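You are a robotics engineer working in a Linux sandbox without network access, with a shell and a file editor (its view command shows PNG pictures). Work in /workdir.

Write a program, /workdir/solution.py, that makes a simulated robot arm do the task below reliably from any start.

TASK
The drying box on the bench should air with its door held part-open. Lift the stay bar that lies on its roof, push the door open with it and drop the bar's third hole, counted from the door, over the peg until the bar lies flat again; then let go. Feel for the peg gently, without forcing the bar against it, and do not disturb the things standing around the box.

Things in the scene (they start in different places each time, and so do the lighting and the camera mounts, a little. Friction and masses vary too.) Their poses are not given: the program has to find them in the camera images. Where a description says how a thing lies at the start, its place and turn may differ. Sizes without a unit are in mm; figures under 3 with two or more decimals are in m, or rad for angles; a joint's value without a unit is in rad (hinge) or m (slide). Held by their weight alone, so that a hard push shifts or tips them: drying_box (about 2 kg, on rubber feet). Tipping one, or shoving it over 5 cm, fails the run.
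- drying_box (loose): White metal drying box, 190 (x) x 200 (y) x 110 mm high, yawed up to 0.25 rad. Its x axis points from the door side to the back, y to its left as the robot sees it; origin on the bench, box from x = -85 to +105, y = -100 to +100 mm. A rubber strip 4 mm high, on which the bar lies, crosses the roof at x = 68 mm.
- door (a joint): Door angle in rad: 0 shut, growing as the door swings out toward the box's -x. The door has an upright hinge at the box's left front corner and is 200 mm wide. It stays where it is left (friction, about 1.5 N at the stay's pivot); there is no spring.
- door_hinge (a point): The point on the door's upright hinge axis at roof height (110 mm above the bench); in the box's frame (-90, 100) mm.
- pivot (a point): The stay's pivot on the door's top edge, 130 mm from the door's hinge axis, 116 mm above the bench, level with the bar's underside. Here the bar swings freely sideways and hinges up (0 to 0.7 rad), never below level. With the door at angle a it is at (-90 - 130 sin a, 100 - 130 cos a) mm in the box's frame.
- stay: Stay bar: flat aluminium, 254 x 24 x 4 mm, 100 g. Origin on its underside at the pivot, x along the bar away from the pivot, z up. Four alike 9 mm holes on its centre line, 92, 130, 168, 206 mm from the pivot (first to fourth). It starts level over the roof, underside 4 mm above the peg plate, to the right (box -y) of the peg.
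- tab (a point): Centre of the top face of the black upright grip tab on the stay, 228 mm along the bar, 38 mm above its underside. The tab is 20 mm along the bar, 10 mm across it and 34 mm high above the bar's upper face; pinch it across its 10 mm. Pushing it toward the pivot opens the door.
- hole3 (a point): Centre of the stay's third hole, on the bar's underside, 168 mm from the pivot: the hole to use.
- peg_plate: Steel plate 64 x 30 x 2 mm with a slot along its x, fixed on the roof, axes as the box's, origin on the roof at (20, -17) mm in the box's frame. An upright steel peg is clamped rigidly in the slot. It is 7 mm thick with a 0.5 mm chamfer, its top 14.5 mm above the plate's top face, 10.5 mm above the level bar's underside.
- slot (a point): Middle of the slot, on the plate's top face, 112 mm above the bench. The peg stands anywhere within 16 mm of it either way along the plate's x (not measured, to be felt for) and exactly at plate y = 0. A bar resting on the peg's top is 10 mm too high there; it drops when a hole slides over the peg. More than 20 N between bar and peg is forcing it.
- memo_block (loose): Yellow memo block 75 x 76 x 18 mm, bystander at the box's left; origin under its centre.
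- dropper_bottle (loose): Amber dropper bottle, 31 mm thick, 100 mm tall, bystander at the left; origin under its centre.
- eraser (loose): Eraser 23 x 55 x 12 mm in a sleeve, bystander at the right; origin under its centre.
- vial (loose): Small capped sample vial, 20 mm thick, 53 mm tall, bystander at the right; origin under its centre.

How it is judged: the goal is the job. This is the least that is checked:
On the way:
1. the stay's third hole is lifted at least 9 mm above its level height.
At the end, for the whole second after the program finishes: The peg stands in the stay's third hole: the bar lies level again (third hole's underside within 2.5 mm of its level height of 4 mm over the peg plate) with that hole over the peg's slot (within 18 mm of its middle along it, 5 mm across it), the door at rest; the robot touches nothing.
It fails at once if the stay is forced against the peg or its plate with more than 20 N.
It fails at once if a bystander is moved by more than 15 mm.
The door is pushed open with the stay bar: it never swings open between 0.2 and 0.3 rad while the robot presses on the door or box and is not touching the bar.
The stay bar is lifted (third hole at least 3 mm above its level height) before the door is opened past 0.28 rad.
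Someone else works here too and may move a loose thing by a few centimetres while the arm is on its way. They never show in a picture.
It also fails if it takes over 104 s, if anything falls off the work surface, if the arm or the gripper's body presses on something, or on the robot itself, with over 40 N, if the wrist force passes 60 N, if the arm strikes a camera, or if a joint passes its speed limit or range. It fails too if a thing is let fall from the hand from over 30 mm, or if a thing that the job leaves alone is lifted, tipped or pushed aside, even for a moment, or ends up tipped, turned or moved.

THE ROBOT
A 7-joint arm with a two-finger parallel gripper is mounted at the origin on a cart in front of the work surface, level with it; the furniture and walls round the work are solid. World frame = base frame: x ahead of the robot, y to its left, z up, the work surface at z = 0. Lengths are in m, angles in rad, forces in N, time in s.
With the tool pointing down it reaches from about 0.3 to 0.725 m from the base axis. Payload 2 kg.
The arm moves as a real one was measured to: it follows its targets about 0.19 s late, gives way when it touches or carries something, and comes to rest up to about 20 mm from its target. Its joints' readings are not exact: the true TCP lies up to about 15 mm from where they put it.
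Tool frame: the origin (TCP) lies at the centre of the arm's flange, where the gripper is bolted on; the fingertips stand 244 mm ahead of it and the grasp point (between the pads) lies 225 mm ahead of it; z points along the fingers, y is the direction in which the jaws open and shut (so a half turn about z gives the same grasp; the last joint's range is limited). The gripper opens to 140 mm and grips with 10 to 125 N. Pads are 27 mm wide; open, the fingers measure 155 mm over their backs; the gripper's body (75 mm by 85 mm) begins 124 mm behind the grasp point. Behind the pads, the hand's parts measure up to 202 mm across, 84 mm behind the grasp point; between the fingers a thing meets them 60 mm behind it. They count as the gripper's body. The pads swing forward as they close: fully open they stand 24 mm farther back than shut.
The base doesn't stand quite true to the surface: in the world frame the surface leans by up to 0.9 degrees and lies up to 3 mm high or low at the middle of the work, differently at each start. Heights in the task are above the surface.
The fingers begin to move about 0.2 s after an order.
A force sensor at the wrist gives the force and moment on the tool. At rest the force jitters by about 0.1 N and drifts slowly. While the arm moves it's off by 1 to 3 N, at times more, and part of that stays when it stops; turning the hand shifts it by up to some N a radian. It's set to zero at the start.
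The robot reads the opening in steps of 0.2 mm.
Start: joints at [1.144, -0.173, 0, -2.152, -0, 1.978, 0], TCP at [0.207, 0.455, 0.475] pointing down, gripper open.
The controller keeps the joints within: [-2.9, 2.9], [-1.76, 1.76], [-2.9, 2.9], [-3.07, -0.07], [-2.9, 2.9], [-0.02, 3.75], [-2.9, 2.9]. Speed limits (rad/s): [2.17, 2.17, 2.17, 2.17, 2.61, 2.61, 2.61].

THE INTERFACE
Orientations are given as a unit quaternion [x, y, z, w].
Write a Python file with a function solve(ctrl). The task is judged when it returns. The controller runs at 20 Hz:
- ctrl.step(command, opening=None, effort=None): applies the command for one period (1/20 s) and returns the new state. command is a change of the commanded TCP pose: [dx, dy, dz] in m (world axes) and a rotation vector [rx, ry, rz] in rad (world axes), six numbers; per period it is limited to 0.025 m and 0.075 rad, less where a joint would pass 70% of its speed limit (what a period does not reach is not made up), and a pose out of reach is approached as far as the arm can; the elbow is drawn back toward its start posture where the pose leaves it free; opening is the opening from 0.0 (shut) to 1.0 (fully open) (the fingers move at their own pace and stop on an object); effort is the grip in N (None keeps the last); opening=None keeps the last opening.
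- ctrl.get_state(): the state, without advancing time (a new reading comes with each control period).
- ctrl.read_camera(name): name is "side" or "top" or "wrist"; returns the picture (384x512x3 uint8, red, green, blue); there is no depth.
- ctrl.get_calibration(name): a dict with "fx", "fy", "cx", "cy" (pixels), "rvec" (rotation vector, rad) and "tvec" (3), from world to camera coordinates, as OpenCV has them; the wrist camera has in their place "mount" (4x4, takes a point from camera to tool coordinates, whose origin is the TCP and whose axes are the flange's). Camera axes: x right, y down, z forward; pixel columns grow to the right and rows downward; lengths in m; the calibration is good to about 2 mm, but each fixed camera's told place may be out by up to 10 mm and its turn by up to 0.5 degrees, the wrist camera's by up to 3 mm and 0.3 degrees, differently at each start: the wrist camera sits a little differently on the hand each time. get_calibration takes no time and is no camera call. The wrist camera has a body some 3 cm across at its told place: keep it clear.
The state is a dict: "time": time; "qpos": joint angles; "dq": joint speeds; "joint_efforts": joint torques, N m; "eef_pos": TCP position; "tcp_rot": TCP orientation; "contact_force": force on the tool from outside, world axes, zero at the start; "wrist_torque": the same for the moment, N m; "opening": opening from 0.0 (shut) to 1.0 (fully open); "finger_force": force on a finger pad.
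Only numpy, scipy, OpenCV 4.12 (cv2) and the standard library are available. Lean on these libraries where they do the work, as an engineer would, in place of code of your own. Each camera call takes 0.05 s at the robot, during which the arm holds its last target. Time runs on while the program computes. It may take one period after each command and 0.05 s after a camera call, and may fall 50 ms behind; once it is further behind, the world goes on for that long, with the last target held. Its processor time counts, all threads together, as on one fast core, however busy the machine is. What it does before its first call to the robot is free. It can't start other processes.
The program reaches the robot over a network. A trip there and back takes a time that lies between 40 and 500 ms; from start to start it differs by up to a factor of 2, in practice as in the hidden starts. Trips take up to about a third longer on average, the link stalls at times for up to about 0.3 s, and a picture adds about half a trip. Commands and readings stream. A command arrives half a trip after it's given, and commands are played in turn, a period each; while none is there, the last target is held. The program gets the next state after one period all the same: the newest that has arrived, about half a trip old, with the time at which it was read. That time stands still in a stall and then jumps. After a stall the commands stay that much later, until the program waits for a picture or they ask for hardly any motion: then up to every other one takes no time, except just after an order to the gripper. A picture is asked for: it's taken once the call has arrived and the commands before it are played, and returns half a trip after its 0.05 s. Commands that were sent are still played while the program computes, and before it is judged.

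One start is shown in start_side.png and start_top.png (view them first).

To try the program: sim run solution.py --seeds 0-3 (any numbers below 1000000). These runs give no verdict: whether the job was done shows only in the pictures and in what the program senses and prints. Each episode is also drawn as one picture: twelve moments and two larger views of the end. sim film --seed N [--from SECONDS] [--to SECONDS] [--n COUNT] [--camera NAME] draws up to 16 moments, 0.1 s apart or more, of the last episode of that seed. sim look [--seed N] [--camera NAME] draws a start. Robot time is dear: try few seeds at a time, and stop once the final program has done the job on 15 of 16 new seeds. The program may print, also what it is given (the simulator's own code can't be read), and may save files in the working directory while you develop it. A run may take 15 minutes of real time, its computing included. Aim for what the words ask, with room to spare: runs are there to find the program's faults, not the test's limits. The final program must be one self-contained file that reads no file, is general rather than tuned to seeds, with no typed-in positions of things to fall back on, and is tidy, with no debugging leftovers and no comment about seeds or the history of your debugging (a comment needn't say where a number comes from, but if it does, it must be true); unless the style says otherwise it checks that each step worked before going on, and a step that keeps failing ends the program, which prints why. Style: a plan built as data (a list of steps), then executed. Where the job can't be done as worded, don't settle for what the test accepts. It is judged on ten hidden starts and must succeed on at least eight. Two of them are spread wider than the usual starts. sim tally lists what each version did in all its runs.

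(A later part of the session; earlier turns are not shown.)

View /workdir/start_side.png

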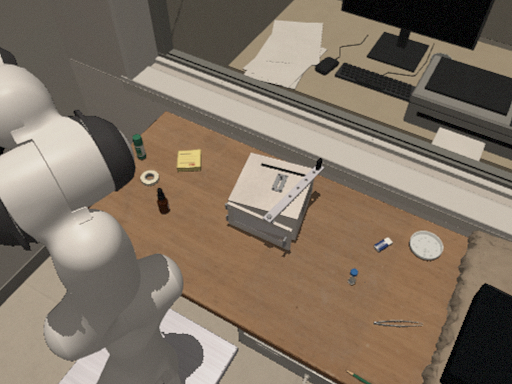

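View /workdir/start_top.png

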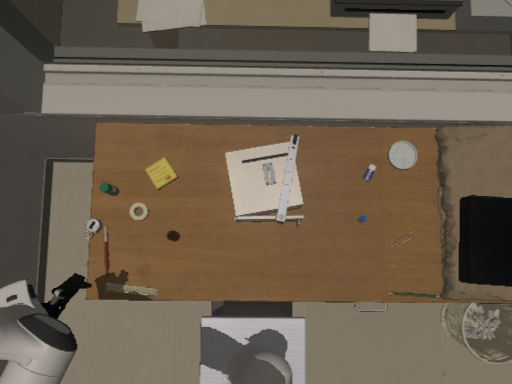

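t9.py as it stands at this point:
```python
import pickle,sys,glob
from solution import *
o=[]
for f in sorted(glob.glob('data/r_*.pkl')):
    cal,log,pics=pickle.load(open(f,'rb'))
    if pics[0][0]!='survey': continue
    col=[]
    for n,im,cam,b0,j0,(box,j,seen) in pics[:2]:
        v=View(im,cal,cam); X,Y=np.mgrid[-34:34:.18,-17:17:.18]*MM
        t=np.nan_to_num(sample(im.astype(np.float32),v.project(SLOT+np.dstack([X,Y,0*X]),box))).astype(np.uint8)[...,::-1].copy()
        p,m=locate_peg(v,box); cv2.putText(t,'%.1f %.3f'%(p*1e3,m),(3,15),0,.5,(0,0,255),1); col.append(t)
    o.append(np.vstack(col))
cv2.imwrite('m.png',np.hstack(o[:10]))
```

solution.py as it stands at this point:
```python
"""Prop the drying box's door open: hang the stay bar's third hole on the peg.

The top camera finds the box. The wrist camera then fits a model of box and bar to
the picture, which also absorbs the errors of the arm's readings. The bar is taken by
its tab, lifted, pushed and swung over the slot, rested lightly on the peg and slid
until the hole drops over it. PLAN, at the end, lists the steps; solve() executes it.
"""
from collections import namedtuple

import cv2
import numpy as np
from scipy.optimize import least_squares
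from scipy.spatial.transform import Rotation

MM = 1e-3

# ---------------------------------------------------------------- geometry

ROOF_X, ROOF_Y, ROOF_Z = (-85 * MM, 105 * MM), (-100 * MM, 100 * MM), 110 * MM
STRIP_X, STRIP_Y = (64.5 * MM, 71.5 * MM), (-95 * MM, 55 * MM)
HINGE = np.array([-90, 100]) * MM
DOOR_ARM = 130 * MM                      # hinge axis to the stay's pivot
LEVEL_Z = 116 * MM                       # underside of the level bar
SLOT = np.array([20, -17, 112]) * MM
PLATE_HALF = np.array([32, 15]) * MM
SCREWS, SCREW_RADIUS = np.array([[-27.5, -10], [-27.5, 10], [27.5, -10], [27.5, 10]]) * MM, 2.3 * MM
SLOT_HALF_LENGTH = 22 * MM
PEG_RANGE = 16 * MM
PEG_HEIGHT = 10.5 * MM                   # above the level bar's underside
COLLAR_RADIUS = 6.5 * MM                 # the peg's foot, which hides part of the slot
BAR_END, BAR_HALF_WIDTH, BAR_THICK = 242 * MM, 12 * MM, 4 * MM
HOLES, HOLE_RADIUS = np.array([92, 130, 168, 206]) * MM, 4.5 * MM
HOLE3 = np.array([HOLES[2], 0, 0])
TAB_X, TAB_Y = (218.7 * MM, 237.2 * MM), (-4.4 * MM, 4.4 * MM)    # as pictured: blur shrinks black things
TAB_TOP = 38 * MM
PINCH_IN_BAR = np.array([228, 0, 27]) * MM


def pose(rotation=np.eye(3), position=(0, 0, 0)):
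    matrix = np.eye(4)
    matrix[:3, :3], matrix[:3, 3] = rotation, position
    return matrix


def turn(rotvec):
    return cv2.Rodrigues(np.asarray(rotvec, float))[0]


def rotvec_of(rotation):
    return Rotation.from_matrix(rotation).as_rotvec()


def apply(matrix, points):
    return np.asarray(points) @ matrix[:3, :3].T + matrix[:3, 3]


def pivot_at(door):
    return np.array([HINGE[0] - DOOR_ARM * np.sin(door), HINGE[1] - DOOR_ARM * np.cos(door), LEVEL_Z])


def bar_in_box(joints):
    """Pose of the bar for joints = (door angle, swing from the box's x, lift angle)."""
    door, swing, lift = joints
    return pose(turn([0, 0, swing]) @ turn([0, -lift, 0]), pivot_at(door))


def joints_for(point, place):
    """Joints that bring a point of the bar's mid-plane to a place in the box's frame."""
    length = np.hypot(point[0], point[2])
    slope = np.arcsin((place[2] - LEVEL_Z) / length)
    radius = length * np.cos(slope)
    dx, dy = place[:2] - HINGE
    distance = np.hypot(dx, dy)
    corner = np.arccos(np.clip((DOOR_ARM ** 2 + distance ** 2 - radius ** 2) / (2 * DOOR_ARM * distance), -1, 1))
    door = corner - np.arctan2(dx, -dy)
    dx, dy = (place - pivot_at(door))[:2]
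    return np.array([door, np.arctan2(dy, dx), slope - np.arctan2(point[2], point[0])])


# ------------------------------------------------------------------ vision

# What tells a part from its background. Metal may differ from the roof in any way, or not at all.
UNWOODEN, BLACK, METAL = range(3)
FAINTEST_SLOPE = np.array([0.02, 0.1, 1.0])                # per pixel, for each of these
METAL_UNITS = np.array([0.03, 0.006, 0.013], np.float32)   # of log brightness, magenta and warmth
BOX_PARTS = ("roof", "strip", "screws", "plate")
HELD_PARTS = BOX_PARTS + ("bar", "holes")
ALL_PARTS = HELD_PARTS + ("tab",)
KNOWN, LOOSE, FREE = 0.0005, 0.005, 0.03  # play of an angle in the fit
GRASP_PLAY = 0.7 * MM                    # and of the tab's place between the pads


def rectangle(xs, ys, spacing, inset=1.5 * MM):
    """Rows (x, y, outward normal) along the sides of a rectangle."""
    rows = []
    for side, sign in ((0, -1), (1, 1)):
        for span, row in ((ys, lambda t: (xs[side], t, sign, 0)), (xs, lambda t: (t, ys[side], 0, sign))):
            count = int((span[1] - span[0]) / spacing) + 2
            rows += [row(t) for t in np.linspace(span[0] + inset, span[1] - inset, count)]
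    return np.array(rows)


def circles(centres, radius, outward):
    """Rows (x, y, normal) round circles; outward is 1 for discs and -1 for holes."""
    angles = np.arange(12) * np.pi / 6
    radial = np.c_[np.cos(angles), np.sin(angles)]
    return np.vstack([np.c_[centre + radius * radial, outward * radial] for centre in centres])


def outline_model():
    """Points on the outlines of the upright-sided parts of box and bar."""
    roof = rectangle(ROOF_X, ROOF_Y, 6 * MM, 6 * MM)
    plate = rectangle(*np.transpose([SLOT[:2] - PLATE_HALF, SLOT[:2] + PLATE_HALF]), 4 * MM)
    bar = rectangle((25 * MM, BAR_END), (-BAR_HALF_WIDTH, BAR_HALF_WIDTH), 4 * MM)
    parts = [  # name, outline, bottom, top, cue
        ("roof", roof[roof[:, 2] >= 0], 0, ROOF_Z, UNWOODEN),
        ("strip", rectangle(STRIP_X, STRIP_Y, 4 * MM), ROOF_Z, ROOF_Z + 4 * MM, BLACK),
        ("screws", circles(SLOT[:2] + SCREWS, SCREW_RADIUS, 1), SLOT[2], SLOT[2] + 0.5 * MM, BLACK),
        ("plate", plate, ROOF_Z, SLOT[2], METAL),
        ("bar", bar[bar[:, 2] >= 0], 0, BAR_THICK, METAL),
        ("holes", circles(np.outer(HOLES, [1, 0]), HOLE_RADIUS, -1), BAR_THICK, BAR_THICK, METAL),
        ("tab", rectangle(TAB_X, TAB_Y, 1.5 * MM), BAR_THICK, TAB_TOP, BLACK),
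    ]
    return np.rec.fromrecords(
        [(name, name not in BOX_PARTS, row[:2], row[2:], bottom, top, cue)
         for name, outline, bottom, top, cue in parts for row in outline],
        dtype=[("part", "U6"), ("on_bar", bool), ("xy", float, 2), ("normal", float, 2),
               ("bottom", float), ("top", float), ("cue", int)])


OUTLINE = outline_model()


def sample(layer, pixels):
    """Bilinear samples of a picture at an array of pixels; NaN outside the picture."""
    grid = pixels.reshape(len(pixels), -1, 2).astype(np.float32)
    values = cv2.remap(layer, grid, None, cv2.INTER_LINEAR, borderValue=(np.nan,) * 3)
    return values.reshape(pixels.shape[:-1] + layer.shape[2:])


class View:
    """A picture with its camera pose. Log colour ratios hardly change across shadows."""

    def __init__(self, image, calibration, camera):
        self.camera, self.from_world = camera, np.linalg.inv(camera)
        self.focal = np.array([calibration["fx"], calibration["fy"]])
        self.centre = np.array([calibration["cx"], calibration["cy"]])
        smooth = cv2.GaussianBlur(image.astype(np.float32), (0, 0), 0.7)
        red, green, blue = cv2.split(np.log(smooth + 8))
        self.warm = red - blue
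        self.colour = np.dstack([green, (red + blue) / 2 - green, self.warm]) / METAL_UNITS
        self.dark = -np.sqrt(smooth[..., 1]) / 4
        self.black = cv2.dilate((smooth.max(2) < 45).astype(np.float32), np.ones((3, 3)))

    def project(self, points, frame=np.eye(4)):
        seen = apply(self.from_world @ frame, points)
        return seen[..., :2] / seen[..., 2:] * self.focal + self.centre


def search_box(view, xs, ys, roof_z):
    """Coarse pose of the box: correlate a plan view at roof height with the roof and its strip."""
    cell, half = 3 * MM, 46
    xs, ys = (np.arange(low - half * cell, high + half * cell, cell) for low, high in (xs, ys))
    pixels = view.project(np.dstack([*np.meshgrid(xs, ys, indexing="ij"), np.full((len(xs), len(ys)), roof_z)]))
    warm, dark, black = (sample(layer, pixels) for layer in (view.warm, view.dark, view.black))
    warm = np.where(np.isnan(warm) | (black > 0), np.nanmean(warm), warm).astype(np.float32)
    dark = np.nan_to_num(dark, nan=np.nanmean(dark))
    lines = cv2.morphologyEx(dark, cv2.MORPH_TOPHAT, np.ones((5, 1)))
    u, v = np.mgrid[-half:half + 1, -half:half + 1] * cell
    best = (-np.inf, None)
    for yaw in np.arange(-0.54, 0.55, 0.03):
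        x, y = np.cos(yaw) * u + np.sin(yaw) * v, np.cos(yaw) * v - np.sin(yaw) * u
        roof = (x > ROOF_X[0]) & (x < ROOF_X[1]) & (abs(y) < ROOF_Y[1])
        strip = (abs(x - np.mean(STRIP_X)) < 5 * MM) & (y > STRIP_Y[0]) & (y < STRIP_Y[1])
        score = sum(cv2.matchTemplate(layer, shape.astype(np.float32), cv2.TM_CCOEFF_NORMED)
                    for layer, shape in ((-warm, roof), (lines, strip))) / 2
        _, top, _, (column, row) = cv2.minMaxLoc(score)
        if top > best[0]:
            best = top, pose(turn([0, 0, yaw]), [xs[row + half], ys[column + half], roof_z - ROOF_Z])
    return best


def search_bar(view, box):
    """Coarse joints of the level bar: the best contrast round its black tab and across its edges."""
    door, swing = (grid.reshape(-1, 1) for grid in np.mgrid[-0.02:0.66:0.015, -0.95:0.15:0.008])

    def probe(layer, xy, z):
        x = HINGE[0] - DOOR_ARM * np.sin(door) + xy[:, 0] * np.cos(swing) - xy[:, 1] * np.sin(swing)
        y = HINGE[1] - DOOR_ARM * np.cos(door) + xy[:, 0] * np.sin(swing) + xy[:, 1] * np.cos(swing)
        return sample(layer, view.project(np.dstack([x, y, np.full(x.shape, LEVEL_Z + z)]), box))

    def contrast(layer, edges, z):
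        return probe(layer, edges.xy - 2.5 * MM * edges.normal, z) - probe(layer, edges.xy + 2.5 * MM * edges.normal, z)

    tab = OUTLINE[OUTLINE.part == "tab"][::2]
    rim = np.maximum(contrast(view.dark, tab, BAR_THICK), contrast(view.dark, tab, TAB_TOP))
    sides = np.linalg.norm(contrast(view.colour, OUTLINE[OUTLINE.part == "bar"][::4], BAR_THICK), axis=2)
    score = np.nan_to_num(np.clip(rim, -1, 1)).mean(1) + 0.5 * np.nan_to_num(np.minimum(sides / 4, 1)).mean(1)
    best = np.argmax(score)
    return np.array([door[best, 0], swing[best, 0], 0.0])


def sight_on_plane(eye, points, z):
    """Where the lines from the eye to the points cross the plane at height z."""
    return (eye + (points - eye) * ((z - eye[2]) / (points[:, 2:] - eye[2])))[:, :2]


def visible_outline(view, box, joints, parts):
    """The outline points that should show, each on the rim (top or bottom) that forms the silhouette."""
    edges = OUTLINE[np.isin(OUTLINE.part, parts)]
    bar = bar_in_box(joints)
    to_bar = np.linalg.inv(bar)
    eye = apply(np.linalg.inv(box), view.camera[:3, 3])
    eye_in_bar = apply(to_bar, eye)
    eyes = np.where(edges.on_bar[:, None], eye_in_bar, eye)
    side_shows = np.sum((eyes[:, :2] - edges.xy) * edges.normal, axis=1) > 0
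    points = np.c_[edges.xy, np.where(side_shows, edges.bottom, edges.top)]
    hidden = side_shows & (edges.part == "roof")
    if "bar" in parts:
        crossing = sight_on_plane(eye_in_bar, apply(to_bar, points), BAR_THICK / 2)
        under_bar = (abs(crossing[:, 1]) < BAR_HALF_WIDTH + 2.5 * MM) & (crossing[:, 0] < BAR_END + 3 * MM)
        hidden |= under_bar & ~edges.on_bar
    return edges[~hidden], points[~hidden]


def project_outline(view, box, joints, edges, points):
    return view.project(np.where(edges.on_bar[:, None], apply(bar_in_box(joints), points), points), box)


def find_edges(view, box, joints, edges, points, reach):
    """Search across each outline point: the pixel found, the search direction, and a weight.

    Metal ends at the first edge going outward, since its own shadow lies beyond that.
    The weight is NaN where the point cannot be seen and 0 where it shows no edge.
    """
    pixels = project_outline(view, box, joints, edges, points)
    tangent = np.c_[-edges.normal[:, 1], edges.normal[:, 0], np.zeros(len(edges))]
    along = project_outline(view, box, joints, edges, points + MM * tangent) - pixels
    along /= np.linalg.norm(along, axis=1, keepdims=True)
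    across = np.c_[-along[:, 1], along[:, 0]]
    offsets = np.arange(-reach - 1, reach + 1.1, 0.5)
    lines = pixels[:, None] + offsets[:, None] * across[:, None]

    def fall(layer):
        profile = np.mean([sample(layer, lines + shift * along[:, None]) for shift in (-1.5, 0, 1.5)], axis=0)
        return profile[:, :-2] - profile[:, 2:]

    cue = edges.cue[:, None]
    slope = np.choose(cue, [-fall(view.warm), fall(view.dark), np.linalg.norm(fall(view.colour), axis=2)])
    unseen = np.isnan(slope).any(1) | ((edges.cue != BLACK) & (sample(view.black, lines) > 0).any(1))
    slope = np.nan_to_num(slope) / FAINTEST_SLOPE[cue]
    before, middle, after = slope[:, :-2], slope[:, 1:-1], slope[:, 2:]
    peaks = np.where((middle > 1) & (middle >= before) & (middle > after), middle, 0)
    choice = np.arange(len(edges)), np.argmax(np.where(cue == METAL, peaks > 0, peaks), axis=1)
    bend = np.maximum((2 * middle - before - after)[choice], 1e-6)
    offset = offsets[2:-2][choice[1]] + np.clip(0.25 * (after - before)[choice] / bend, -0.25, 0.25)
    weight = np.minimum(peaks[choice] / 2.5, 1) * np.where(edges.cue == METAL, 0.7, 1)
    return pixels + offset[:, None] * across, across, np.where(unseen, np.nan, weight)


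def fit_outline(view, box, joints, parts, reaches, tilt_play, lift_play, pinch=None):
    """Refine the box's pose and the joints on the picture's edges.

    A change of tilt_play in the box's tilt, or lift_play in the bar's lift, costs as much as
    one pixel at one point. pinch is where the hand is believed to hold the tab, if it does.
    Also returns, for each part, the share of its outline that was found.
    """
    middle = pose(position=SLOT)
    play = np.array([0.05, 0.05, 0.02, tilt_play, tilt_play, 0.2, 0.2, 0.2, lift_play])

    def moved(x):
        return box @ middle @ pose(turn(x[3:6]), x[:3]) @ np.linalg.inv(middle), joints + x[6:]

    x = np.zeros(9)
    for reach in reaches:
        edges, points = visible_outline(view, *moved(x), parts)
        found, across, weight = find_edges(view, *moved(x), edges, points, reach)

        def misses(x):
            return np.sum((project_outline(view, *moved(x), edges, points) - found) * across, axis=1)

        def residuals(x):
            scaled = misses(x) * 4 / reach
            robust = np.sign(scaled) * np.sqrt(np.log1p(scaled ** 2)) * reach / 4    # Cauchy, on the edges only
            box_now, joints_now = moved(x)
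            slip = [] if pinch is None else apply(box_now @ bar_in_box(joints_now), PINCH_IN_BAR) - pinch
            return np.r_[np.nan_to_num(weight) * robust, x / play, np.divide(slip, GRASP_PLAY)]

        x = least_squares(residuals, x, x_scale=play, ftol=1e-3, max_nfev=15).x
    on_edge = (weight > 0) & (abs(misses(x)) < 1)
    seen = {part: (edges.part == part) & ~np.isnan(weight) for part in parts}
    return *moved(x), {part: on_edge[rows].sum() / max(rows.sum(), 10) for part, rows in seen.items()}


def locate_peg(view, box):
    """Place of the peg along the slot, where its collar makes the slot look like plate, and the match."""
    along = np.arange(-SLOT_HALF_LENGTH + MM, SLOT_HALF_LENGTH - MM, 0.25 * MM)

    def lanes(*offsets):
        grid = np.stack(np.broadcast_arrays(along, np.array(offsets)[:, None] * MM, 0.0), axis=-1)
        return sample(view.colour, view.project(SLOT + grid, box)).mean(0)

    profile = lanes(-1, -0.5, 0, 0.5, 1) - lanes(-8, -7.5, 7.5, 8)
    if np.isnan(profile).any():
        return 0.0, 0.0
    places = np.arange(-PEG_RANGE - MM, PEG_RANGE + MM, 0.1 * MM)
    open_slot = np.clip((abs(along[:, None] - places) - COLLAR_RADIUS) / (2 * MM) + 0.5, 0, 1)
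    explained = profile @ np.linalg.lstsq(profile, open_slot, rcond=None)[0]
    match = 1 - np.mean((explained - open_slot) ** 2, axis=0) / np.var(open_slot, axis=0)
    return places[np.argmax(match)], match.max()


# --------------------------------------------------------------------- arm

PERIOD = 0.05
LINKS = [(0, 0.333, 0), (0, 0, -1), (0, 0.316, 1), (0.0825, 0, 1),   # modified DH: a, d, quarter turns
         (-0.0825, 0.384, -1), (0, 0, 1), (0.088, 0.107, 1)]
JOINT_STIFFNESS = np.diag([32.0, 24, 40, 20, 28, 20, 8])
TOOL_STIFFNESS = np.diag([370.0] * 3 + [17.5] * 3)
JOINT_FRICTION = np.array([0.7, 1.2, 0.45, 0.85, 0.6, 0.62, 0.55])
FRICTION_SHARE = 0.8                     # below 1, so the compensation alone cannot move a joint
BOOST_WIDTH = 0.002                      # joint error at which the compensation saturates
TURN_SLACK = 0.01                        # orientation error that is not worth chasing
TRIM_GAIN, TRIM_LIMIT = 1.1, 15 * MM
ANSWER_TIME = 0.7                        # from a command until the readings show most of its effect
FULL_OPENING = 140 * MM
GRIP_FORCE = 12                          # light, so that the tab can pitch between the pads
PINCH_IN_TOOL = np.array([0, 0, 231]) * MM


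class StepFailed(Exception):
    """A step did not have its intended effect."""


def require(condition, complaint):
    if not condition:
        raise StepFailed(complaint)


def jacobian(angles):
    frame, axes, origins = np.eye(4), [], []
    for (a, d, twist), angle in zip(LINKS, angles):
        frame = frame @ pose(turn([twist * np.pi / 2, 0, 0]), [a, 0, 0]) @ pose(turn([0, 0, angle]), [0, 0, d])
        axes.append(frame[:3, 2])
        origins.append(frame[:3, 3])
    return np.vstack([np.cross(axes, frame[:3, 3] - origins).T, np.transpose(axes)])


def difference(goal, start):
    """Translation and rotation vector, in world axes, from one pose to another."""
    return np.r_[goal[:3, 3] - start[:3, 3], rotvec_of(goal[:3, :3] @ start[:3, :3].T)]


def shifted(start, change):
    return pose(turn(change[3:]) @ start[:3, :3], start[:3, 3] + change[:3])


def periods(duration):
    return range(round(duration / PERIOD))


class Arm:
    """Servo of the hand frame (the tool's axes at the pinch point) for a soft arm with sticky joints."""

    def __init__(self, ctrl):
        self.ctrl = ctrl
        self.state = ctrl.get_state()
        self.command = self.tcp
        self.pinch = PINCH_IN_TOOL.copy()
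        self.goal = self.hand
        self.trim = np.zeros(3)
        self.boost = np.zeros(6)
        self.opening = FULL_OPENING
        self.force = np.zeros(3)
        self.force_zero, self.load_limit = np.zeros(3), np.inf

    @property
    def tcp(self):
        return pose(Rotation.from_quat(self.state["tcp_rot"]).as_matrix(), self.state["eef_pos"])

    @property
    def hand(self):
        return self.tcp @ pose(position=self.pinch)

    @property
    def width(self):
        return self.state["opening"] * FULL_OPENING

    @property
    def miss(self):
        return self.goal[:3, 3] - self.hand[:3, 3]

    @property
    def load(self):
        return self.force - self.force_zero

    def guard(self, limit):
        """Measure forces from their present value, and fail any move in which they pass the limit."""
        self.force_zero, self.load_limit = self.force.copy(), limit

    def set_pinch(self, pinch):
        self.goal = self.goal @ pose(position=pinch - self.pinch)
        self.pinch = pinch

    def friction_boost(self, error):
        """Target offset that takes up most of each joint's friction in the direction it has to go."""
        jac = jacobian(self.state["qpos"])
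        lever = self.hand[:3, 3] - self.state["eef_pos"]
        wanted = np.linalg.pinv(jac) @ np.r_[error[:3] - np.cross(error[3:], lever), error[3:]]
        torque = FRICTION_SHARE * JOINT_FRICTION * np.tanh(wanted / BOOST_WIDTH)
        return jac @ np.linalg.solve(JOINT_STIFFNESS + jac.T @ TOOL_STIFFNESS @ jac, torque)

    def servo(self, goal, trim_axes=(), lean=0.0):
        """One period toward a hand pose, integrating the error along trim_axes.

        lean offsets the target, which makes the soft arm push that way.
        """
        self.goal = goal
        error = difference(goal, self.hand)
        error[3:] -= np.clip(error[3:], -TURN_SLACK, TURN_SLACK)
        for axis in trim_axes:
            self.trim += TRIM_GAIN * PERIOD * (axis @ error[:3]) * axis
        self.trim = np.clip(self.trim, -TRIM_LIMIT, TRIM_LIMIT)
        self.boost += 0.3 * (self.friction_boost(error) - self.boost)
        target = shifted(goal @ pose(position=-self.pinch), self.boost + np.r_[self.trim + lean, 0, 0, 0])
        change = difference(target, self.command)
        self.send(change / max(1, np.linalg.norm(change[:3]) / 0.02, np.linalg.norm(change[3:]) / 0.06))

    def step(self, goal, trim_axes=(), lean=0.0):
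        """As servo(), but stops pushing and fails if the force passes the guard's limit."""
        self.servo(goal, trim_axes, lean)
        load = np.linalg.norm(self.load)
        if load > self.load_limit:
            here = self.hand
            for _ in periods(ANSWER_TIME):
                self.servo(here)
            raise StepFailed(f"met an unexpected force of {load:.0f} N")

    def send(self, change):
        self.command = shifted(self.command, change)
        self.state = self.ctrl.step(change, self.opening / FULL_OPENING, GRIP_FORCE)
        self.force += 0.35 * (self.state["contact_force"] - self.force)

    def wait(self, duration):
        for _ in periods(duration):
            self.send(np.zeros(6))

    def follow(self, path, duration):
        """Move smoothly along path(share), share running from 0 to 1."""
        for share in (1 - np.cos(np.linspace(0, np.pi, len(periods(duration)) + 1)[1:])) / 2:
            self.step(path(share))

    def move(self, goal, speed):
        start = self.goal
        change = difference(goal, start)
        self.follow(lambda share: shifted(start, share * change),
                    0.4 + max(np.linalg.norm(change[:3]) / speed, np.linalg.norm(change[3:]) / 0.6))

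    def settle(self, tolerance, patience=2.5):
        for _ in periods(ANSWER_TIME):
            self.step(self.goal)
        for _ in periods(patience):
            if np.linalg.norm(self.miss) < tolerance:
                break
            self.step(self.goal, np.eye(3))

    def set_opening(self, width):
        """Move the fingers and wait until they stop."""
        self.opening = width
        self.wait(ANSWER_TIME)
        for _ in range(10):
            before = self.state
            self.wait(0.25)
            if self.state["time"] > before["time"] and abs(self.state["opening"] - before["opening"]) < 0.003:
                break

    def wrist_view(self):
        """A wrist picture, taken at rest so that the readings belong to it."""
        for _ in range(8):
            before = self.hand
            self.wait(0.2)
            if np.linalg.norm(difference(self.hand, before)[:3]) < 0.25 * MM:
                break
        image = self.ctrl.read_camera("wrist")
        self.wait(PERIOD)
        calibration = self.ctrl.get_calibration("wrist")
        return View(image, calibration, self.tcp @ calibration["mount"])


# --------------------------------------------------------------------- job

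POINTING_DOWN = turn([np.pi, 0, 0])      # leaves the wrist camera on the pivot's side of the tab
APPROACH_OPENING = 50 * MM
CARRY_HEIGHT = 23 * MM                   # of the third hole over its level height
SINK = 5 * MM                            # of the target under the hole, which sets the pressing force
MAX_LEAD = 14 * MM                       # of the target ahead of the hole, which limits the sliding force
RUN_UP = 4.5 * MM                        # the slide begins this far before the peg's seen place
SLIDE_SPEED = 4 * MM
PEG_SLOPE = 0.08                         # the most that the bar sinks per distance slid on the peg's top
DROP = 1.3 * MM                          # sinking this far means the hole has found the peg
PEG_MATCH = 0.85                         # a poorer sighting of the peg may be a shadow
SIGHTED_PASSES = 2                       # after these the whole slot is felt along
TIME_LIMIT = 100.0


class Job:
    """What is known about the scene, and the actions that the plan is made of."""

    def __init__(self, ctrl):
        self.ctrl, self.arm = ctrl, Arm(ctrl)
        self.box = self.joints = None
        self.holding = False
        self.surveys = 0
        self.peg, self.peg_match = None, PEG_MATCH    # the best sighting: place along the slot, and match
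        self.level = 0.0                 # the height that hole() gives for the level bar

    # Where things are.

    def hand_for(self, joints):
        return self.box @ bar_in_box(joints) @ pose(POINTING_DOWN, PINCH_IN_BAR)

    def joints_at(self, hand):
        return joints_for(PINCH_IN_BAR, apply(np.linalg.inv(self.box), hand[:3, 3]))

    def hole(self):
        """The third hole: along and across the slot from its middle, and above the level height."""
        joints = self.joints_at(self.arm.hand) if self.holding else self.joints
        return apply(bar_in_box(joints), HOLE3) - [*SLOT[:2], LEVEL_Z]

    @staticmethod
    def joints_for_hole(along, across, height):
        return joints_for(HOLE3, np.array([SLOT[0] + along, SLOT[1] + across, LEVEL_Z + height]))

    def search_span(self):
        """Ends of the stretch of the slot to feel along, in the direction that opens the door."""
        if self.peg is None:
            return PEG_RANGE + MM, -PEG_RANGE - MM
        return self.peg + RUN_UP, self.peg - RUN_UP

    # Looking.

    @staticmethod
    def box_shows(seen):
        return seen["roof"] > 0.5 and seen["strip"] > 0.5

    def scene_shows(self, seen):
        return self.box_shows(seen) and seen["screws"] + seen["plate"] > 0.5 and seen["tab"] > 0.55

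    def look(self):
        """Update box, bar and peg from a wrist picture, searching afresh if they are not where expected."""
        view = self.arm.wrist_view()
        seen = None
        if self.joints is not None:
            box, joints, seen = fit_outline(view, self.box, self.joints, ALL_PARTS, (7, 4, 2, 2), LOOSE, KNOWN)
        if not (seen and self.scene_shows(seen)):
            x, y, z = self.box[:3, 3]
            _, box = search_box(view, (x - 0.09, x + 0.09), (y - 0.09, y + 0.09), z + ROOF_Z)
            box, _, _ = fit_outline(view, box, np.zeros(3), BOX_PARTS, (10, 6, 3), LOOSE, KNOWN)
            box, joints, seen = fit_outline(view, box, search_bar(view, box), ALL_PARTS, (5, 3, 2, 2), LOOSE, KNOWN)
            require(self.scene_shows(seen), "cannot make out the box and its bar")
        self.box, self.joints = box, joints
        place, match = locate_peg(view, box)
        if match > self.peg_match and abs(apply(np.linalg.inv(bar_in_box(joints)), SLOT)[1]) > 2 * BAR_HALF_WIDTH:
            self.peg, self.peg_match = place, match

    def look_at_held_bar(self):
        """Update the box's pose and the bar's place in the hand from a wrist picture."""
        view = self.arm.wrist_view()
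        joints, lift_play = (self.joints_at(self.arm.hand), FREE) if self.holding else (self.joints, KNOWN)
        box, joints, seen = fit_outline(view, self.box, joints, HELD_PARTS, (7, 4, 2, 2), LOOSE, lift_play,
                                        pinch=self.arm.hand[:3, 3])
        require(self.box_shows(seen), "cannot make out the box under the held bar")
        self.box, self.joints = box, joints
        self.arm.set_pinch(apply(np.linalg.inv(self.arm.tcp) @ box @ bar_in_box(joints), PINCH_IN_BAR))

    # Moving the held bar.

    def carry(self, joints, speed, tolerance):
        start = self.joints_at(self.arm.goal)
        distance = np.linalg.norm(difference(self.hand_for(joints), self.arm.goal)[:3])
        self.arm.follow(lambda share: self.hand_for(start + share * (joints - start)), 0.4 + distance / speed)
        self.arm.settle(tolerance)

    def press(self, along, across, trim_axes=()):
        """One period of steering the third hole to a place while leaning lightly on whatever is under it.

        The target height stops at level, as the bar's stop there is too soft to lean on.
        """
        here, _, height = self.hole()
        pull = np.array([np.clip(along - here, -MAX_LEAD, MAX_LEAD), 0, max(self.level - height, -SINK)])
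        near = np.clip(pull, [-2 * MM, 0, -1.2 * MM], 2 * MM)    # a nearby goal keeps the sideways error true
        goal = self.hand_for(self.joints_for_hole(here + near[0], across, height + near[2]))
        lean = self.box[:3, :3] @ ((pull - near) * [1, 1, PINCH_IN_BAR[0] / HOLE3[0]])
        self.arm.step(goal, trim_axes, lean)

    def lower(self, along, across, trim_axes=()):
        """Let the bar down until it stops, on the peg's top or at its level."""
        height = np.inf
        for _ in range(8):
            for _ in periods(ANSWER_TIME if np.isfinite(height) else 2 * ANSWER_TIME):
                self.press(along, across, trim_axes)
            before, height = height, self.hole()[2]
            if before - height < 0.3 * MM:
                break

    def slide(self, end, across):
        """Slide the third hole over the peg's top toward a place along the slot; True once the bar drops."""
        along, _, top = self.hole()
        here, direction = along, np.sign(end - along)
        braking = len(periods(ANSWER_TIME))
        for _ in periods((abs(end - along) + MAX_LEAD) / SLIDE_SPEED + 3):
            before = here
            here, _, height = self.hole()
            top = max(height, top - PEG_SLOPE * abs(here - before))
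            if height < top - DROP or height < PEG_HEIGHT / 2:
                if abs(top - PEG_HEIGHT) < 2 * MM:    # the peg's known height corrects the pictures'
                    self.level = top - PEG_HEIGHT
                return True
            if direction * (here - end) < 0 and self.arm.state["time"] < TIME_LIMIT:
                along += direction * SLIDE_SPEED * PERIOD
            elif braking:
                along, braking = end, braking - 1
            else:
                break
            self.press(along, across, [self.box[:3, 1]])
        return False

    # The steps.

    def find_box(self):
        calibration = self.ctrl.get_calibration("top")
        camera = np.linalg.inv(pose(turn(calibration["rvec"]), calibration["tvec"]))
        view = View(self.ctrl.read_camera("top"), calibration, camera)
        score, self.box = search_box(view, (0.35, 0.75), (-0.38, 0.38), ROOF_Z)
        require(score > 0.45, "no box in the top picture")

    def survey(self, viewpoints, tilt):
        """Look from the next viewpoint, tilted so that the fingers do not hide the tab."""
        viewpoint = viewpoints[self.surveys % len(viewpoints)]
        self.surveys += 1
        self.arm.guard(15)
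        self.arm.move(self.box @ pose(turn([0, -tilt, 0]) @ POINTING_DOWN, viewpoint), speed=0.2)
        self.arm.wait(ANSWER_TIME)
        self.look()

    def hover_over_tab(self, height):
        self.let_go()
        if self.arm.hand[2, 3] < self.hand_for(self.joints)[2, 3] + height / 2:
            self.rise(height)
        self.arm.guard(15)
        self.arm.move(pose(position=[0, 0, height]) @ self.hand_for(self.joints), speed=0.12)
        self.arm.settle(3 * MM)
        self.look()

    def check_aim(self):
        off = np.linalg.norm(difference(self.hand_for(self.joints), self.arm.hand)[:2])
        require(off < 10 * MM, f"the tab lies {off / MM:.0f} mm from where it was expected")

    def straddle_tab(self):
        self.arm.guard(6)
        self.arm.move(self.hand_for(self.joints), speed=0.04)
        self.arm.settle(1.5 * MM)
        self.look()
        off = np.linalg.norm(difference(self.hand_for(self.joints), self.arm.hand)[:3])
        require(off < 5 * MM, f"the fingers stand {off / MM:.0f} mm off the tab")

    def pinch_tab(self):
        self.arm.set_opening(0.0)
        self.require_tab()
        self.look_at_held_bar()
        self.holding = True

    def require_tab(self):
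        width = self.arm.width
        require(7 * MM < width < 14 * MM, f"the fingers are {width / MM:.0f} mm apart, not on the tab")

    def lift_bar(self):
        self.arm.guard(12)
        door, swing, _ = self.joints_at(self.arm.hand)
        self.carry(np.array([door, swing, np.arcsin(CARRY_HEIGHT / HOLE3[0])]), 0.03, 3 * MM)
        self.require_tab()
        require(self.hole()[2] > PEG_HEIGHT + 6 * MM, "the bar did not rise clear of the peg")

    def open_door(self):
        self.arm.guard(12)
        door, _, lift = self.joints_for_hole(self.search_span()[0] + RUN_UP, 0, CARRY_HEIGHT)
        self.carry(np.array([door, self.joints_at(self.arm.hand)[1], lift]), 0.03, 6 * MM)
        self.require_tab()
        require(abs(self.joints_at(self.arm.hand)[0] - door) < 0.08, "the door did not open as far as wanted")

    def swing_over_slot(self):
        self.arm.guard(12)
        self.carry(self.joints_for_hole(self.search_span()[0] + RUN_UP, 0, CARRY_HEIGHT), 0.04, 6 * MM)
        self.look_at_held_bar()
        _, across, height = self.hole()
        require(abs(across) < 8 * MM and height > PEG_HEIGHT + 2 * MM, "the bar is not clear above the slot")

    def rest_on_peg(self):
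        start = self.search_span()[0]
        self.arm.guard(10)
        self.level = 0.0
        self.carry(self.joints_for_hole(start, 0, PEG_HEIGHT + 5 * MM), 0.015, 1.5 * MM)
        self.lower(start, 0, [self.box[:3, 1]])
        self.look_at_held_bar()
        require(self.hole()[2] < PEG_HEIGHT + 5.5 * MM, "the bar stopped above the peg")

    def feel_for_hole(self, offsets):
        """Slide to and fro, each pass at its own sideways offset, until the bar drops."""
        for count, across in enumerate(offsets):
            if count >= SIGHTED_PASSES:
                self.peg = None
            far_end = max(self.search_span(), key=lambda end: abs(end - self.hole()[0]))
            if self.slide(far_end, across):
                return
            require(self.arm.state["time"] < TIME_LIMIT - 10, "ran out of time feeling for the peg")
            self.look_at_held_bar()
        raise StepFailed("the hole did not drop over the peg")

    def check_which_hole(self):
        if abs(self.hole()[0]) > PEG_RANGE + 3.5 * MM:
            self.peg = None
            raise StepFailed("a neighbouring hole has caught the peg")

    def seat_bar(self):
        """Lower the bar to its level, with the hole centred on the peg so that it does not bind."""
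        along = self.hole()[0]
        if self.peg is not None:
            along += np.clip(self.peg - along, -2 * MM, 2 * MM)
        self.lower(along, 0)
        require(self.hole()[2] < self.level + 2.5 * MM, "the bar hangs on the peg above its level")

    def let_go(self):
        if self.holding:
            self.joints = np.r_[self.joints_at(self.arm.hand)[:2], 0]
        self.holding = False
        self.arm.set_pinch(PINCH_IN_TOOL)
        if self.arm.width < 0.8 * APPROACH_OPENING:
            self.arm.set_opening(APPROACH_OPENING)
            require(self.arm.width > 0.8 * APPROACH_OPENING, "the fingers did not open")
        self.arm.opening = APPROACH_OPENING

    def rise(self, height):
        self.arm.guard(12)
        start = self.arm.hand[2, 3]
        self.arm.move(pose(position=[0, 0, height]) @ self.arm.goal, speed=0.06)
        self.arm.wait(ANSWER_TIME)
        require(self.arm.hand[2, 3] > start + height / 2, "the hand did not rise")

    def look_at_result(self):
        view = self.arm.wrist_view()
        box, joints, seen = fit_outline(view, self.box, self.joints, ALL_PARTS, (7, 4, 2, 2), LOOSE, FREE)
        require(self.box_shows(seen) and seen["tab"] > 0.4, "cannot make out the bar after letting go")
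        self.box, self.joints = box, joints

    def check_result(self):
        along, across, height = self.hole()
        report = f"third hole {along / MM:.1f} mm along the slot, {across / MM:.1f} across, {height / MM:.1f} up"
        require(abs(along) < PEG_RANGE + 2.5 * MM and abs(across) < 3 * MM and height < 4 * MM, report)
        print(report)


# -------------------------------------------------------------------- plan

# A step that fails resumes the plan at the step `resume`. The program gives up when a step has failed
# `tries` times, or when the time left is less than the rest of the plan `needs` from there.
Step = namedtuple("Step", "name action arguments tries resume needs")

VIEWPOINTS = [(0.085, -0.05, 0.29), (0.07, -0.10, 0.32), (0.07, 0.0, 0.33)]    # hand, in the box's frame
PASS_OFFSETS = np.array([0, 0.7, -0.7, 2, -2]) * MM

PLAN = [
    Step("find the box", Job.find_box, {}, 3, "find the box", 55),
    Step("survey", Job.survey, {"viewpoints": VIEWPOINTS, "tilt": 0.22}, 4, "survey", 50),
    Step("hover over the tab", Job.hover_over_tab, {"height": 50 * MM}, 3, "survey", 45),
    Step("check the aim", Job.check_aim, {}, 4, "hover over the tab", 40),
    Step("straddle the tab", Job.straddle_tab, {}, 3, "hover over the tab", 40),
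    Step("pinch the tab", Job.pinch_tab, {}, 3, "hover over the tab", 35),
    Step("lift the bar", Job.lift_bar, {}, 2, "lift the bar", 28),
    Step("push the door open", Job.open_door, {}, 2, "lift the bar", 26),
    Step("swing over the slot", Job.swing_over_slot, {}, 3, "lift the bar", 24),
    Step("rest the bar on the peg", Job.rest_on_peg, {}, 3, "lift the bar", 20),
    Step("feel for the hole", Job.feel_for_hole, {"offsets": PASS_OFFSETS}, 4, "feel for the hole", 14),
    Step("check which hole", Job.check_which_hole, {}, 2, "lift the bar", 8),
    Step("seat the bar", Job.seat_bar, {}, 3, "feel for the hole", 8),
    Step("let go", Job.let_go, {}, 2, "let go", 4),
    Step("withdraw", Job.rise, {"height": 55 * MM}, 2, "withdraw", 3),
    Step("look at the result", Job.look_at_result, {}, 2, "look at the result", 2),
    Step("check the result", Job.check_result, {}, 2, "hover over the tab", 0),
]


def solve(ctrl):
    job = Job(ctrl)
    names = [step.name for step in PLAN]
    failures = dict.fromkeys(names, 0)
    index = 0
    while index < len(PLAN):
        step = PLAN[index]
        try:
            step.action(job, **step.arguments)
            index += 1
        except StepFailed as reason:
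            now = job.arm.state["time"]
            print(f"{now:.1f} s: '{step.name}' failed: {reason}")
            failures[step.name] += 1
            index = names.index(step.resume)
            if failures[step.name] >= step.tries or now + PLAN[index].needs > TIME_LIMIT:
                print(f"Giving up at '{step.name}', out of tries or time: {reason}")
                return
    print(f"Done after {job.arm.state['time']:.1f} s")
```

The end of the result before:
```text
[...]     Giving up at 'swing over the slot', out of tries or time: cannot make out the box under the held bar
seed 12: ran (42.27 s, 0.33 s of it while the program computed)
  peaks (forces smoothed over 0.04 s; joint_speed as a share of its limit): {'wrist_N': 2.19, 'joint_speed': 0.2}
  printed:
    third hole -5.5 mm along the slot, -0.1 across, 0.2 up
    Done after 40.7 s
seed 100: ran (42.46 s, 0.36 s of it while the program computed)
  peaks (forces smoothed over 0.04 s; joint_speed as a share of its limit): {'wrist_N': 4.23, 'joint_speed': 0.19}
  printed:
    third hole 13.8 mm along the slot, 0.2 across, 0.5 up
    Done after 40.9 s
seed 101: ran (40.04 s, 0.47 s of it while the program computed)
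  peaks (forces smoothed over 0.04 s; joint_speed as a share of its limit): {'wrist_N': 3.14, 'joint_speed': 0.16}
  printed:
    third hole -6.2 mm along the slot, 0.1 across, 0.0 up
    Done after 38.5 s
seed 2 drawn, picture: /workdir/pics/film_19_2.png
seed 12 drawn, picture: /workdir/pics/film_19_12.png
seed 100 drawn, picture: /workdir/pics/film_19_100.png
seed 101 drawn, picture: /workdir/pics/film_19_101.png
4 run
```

```bash
cd /workdir; sim film --seed 2 --from 23.5 --to 27.5 --n 12 --camera wrist
```

View /workdir/pics/film_19_2.png

```text
picture: /workdir/pics/part_2_2.png
```

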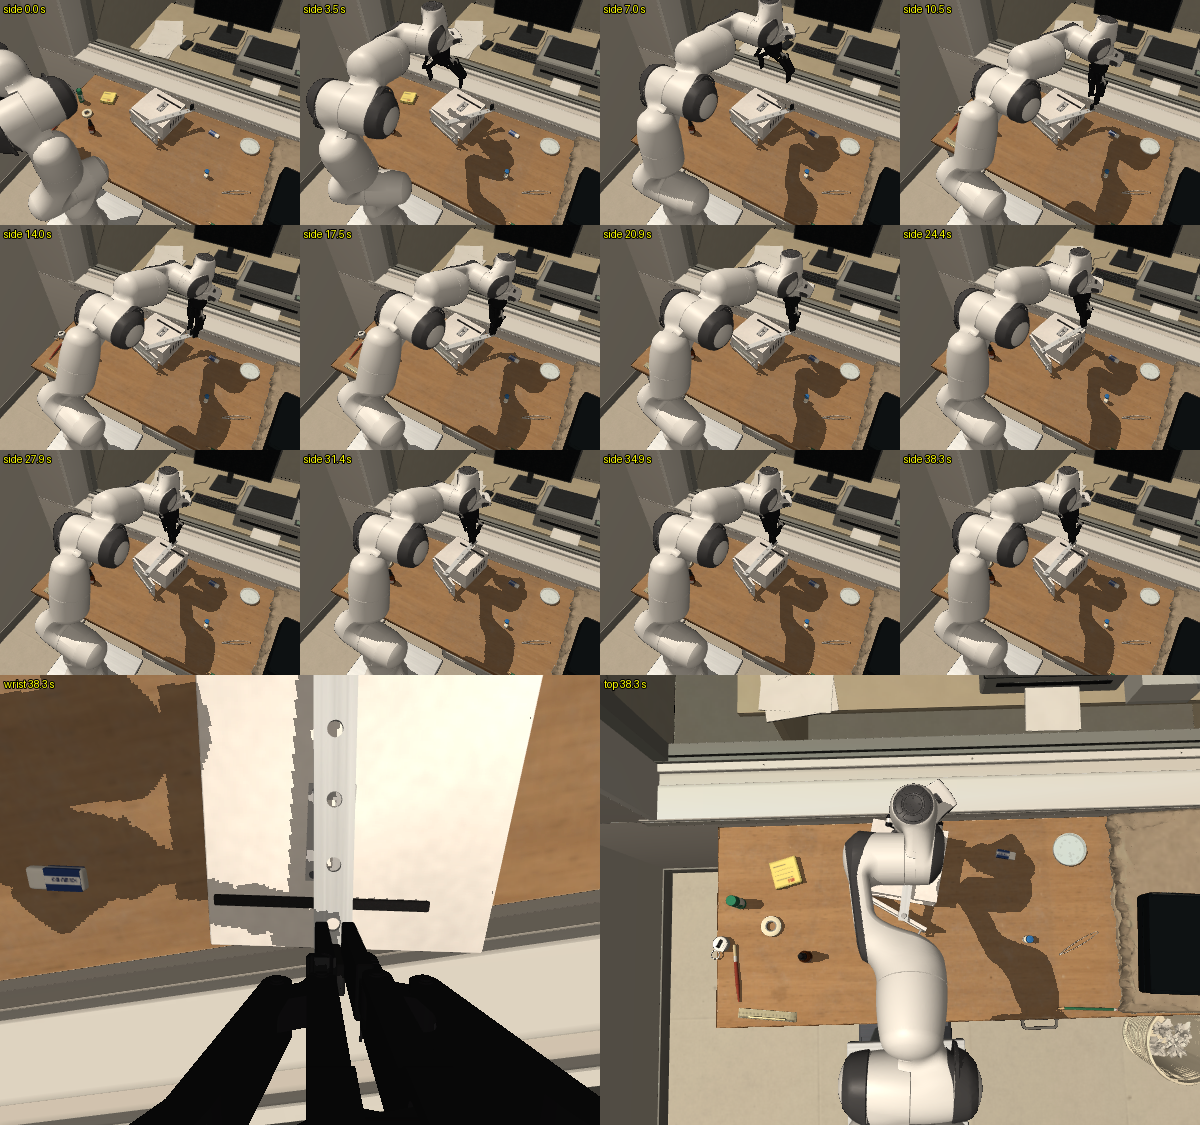

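View /workdir/pics/part_2_2.png

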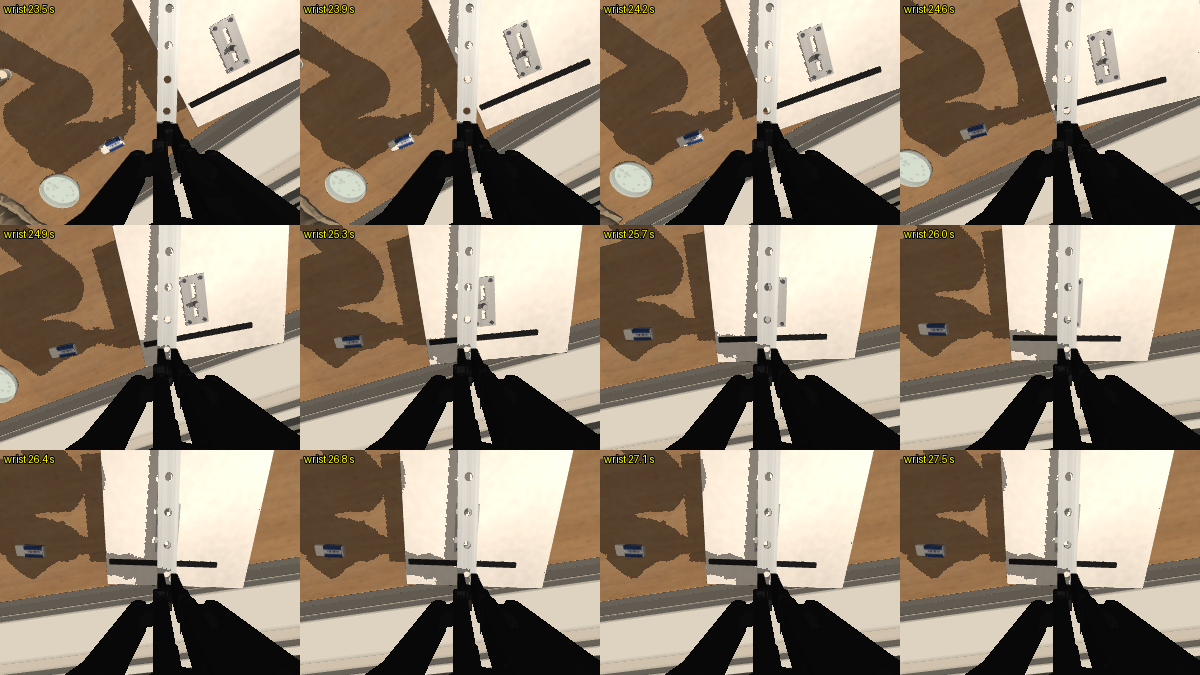

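```bash
cd /workdir; python3 - <<'E'
s=open('solution.py').read()
def rep(a,b):
    global s
    assert a in s,a
    s=s.replace(a,b)
def between(a,b,new):
    global s
    i=s.index(a); s=s[:i]+new+s[s.index(b,i):]
rep('BOX_PARTS = ("roof",','BOX_PARTS = ("sides", "back",')
rep('''        ("roof", roof[roof[:, 2] >= 0], 0, ROOF_Z, UNWOODEN),
''','''        ("sides", roof[roof[:, 2] == 0], 0, ROOF_Z, UNWOODEN),
        ("back", roof[roof[:, 2] > 0], 0, ROOF_Z, UNWOODEN),
''')
rep('side_shows & (edges.part == "roof")','side_shows & (edges.cue == UNWOODEN)')
between("def search_bar","    def contrast",'''def search_bar(view, box, lift):
    """Coarse joints of the bar at a given lift: the best contrast round its black tab and across its edges."""
    door, swing = (grid.reshape(-1, 1) for grid in np.mgrid[-0.02:0.8:0.015, -0.95:0.3:0.008])

    def probe(layer, xy, z):
        u, v, w = (np.c_[xy, np.full(len(xy), z)] @ turn([0, -lift, 0]).T).T
        x = HINGE[0] - DOOR_ARM * np.sin(door) + u * np.cos(swing) - v * np.sin(swing)
        y = HINGE[1] - DOOR_ARM * np.cos(door) + u * np.sin(swing) + v * np.cos(swing)
        return sample(layer, view.project(np.dstack(np.broadcast_arrays(x, y, LEVEL_Z + w)), box))

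''')
rep("swing[best, 0], 0.0])","swing[best, 0], lift])")
rep('''

# ------------------------------------------------------------------ vision''','''

def over_slot(joints):
    """Whether the bar lies near enough to hide the slot, or to rest on the peg."""
    return abs(apply(np.linalg.inv(bar_in_box(joints)), SLOT)[1]) < 2 * BAR_HALF_WIDTH


# ------------------------------------------------------------------ vision''')
rep('''def locate_peg(''','''def fit_lying_bar(view, box, joints):
    """fit_outline for a bar that is not held: it is level, unless it may be resting on the peg."""
    if over_slot(joints):
        return fit_outline(view, box, joints, ALL_PARTS, (7, 4, 2, 2), LOOSE, FREE)
    return fit_outline(view, box, joints * [1, 1, 0], ALL_PARTS, (7, 4, 2, 2), LOOSE, KNOWN)


def search_scene(view, near):
    """Box and lying bar, found afresh within several centimetres of a position."""
    x, y, z = near
    _, box = search_box(view, (x - 0.09, x + 0.09), (y - 0.09, y + 0.09), z + ROOF_Z)
    box, _, _ = fit_outline(view, box, np.zeros(3), BOX_PARTS, (10, 6, 3), LOOSE, KNOWN)
    fits = [fit_lying_bar(view, box, search_bar(view, box, lift)) for lift in (0, PEG_HEIGHT / HOLE3[0])]
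    return max(fits, key=lambda fit: sum(fit[2].values()))


def locate_peg(''')
between("def require(","def jacobian",'''class LostTrack(StepFailed):
    """The box or the tab is no longer where it was believed to be."""


def require(condition, complaint, failure=StepFailed):
    if not condition:
        raise failure(complaint)


''')
between("    @staticmethod\n    def box_shows","    # Moving the held bar.",'''    @staticmethod
    def scene_shows(seen):
        roof_shows = max(seen["sides"], seen["back"]) > 0.6 and seen["strip"] > 0.5
        place_is_sure = seen["screws"] + seen["plate"] > 0.5 or seen["sides"] > 0.8
        return roof_shows and place_is_sure and seen["tab"] > 0.55

    def look(self):
        """Update box, bar and peg from a wrist picture, searching afresh if they are not where expected."""
        view = self.arm.wrist_view()
        fit = None if self.joints is None else fit_lying_bar(view, self.box, self.joints)
        if not (fit and self.scene_shows(fit[2])):
            fit = search_scene(view, self.box[:3, 3])
            require(self.scene_shows(fit[2]), "cannot make out the box and its bar")
        self.box, self.joints, _ = fit
        place, match = locate_peg(view, self.box)
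        if match > self.peg_match and not over_slot(self.joints):
            self.peg, self.peg_match = place, match

    def look_at_held_bar(self):
        """Update the box's pose and the bar's place in the hand from a wrist picture."""
        view = self.arm.wrist_view()
        joints, lift_play = (self.joints_at(self.arm.hand), FREE) if self.holding else (self.joints, KNOWN)
        box, joints, seen = fit_outline(view, self.box, joints, HELD_PARTS, (7, 4, 2, 2), LOOSE, lift_play,
                                        pinch=self.arm.hand[:3, 3])
        roof = seen["sides"] if over_slot(joints) else max(seen["sides"], seen["back"])
        require(roof > 0.6 and seen["strip"] > 0.5, "the box is not where it was", LostTrack)
        self.box, self.joints = box, joints
        self.arm.set_pinch(apply(np.linalg.inv(self.arm.tcp) @ box @ bar_in_box(joints), PINCH_IN_BAR))

''')
rep('''    def survey(self''','''    def free_hand(self, height):
        """When starting over: put the bar down if it is held, let go and back off."""
        if self.joints is None:
            return
        if self.holding and self.tab_in_fingers():
            self.arm.guard(10)
            self.lower(*self.hole()[:2])
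        self.let_go()
        self.rise(height)

    def survey(self''')
rep('''        viewpoint = viewpoints[self.surveys % len(viewpoints)]
        self.surveys += 1
        self.arm.guard(15)
''','''        viewpoint = viewpoints[self.failed_surveys % len(viewpoints)]
        self.failed_surveys += 1
        self.arm.opening = FULL_OPENING
        self.arm.guard(15)
''')
rep('''        self.arm.wait(ANSWER_TIME)
        self.look()
''','''        self.arm.wait(ANSWER_TIME)
        self.look()
        self.failed_surveys = 0
''')
rep("self.surveys = 0","self.failed_surveys = 0")
rep("Look from the next viewpoint, tilted so that the fingers do not hide the tab.","Look from above, tilted so that the fingers do not hide the tab; a retry takes the next viewpoint.")
between("        self.let_go()\n        if self.arm.hand","        self.arm.guard(15)\n        self.arm.move(pose(position=[0, 0, height]) @ self.hand_for","        self.arm.opening = APPROACH_OPENING\n")
between("    def require_tab","    def lift_bar","")
rep('''    # Moving the held bar.
''','''    # Moving the held bar.

    def tab_in_fingers(self):
        return 7 * MM < self.arm.width < 14 * MM

    def require_tab(self):
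        require(self.tab_in_fingers(), f"the fingers are {self.arm.width / MM:.0f} mm apart, not on the tab", LostTrack)
''')
rep('''        self.arm.settle(tolerance)

''','''        self.arm.settle(tolerance)
        self.require_tab()

''')
rep('''0.03, 3 * MM)
        self.require_tab()
''','''0.03, 3 * MM)
''')
rep('''0.03, 6 * MM)
        self.require_tab()
''','''0.03, 6 * MM)
''')
rep('''        self.lower(along, 0)
''','''        self.lower(along, 0)
        self.require_tab()
''')
between("    def let_go","    def rise",'''    def let_go(self):
        if self.holding:
            self.joints = self.joints_at(self.arm.hand)
        self.holding = False
        self.arm.set_pinch(PINCH_IN_TOOL)
        self.arm.set_opening(APPROACH_OPENING)
        require(self.arm.width > 0.8 * APPROACH_OPENING, "the fingers did not open")

''')
between("    def look_at_result","    def check_result","")
between("# A step that fails resumes","def solve",'''# A step that fails resumes the plan at the step `resume`, or at START_OVER if it has lost track of things.
# The program gives up when a step has failed `tries` times, or when the time left is less than the
# seconds that the rest of the plan `needs` from there.
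Step = namedtuple("Step", "name action arguments tries resume needs")

START_OVER = "free the hand"
VIEWPOINTS = [(0.085, -0.05, 0.29), (0.07, -0.10, 0.32), (0.07, 0.0, 0.33)]    # hand, in the box's frame
PASS_OFFSETS = np.array([0, 0.7, -0.7, 2, -2]) * MM

PLAN = [
    Step("find the box", Job.find_box, {}, 3, "find the box", 45),
    Step(START_OVER, Job.free_hand, {"height": 55 * MM}, 2, START_OVER, 42),
    Step("survey", Job.survey, {"viewpoints": VIEWPOINTS, "tilt": 0.22}, 4, "survey", 38),
    Step("hover over the tab", Job.hover_over_tab, {"height": 50 * MM}, 3, "survey", 35),
    Step("check the aim", Job.check_aim, {}, 4, "hover over the tab", 30),
    Step("straddle the tab", Job.straddle_tab, {}, 3, START_OVER, 30),
    Step("pinch the tab", Job.pinch_tab, {}, 3, START_OVER, 26),
    Step("lift the bar", Job.lift_bar, {}, 3, "lift the bar", 24),
    Step("push the door open", Job.open_door, {}, 3, "lift the bar", 22),
    Step("swing over the slot", Job.swing_over_slot, {}, 3, "lift the bar", 20),
    Step("rest the bar on the peg", Job.rest_on_peg, {}, 3, "lift the bar", 16),
    Step("feel for the hole", Job.feel_for_hole, {"offsets": PASS_OFFSETS}, 4, "feel for the hole", 12),
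    Step("check which hole", Job.check_which_hole, {}, 2, "lift the bar", 7),
    Step("seat the bar", Job.seat_bar, {}, 3, "feel for the hole", 7),
    Step("let go", Job.let_go, {}, 2, "let go", 4),
    Step("withdraw", Job.rise, {"height": 55 * MM}, 2, "withdraw", 3),
    Step("look at the result", Job.look, {}, 2, "look at the result", 2),
    Step("check the result", Job.check_result, {}, 2, START_OVER, 0),
]


''')
rep("index = names.index(step.resume)","index = names.index(START_OVER if isinstance(reason, LostTrack) else step.resume)")
open('solution.py','w').write(s)
E
awk 'length>120' solution.py
cat > t11.py <<'E'
import pickle,sys,glob,time
from solution import *
np.set_printoptions(linewidth=220,suppress=True,precision=1)
for f in sorted(glob.glob('data/r_*.pkl')):
    cal,log,pics=pickle.load(open(f,'rb'))
    if pics[0][0]!='survey': continue
    for n,im,cam,b0,j0,(box,j,seen) in pics:
        v=View(im,cal,cam)
        if n[:4] in('surv','hove','stra','look'):
            t=time.time(); b,jj,sn=search_scene(v,box[:3,3]+[.03,-.03,0]); t=time.time()-t
            e=apply(b@bar_in_box(jj),PINCH_IN_BAR)-apply(box@bar_in_box(j),PINCH_IN_BAR)
            fa=[Job.scene_shows(fit_lying_bar(v,pose(position=d)@box,j)[2]) for d in ([.015,0,0],[0,.015,0],[0,-.02,0],[-.02,.01,0])]
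            if np.abs(e).max()>.002 or not Job.scene_shows(sn) or any(fa): print(f,n[:6],e*1e3,Job.scene_shows(sn),fa,(np.array(list(sn.values()))*10).round().astype(int),'%.2f'%t)
        else:
            r=[]
            for d in ([0,0,0],[.015,0,0],[0,.015,0],[0,-.02,0]):
                bb=box@pose(position=d); _,jj,sn=fit_outline(v,bb,j,HELD_PARTS,(7,4,2,2),LOOSE,FREE,pinch=apply(bb@bar_in_box(j),PINCH_IN_BAR))
                r.append(bool((sn["sides"] if over_slot(jj) else max(sn["sides"], sn["back"]))>.6 and sn['strip']>.5))
            if r!=[True,False,False,False]: print(f,n[:6],r)
print(t)
E
python3 t11.py
```

```text
data/r_528_-114.pkl pinch  [True, False, True, True]
data/r_543_68.pkl pinch  [True, False, True, True]
data/r_561_-35.pkl pinch  [True, False, True, True]
data/r_562_151.pkl pinch  [True, False, True, True]
data/r_584_68.pkl pinch  [True, False, True, True]
data/r_594_-92.pkl pinch  [True, False, True, True]
data/r_595_2.pkl pinch  [True, False, True, True]
data/r_595_83.pkl pinch  [True, False, True, True]
0.25751495361328125
```

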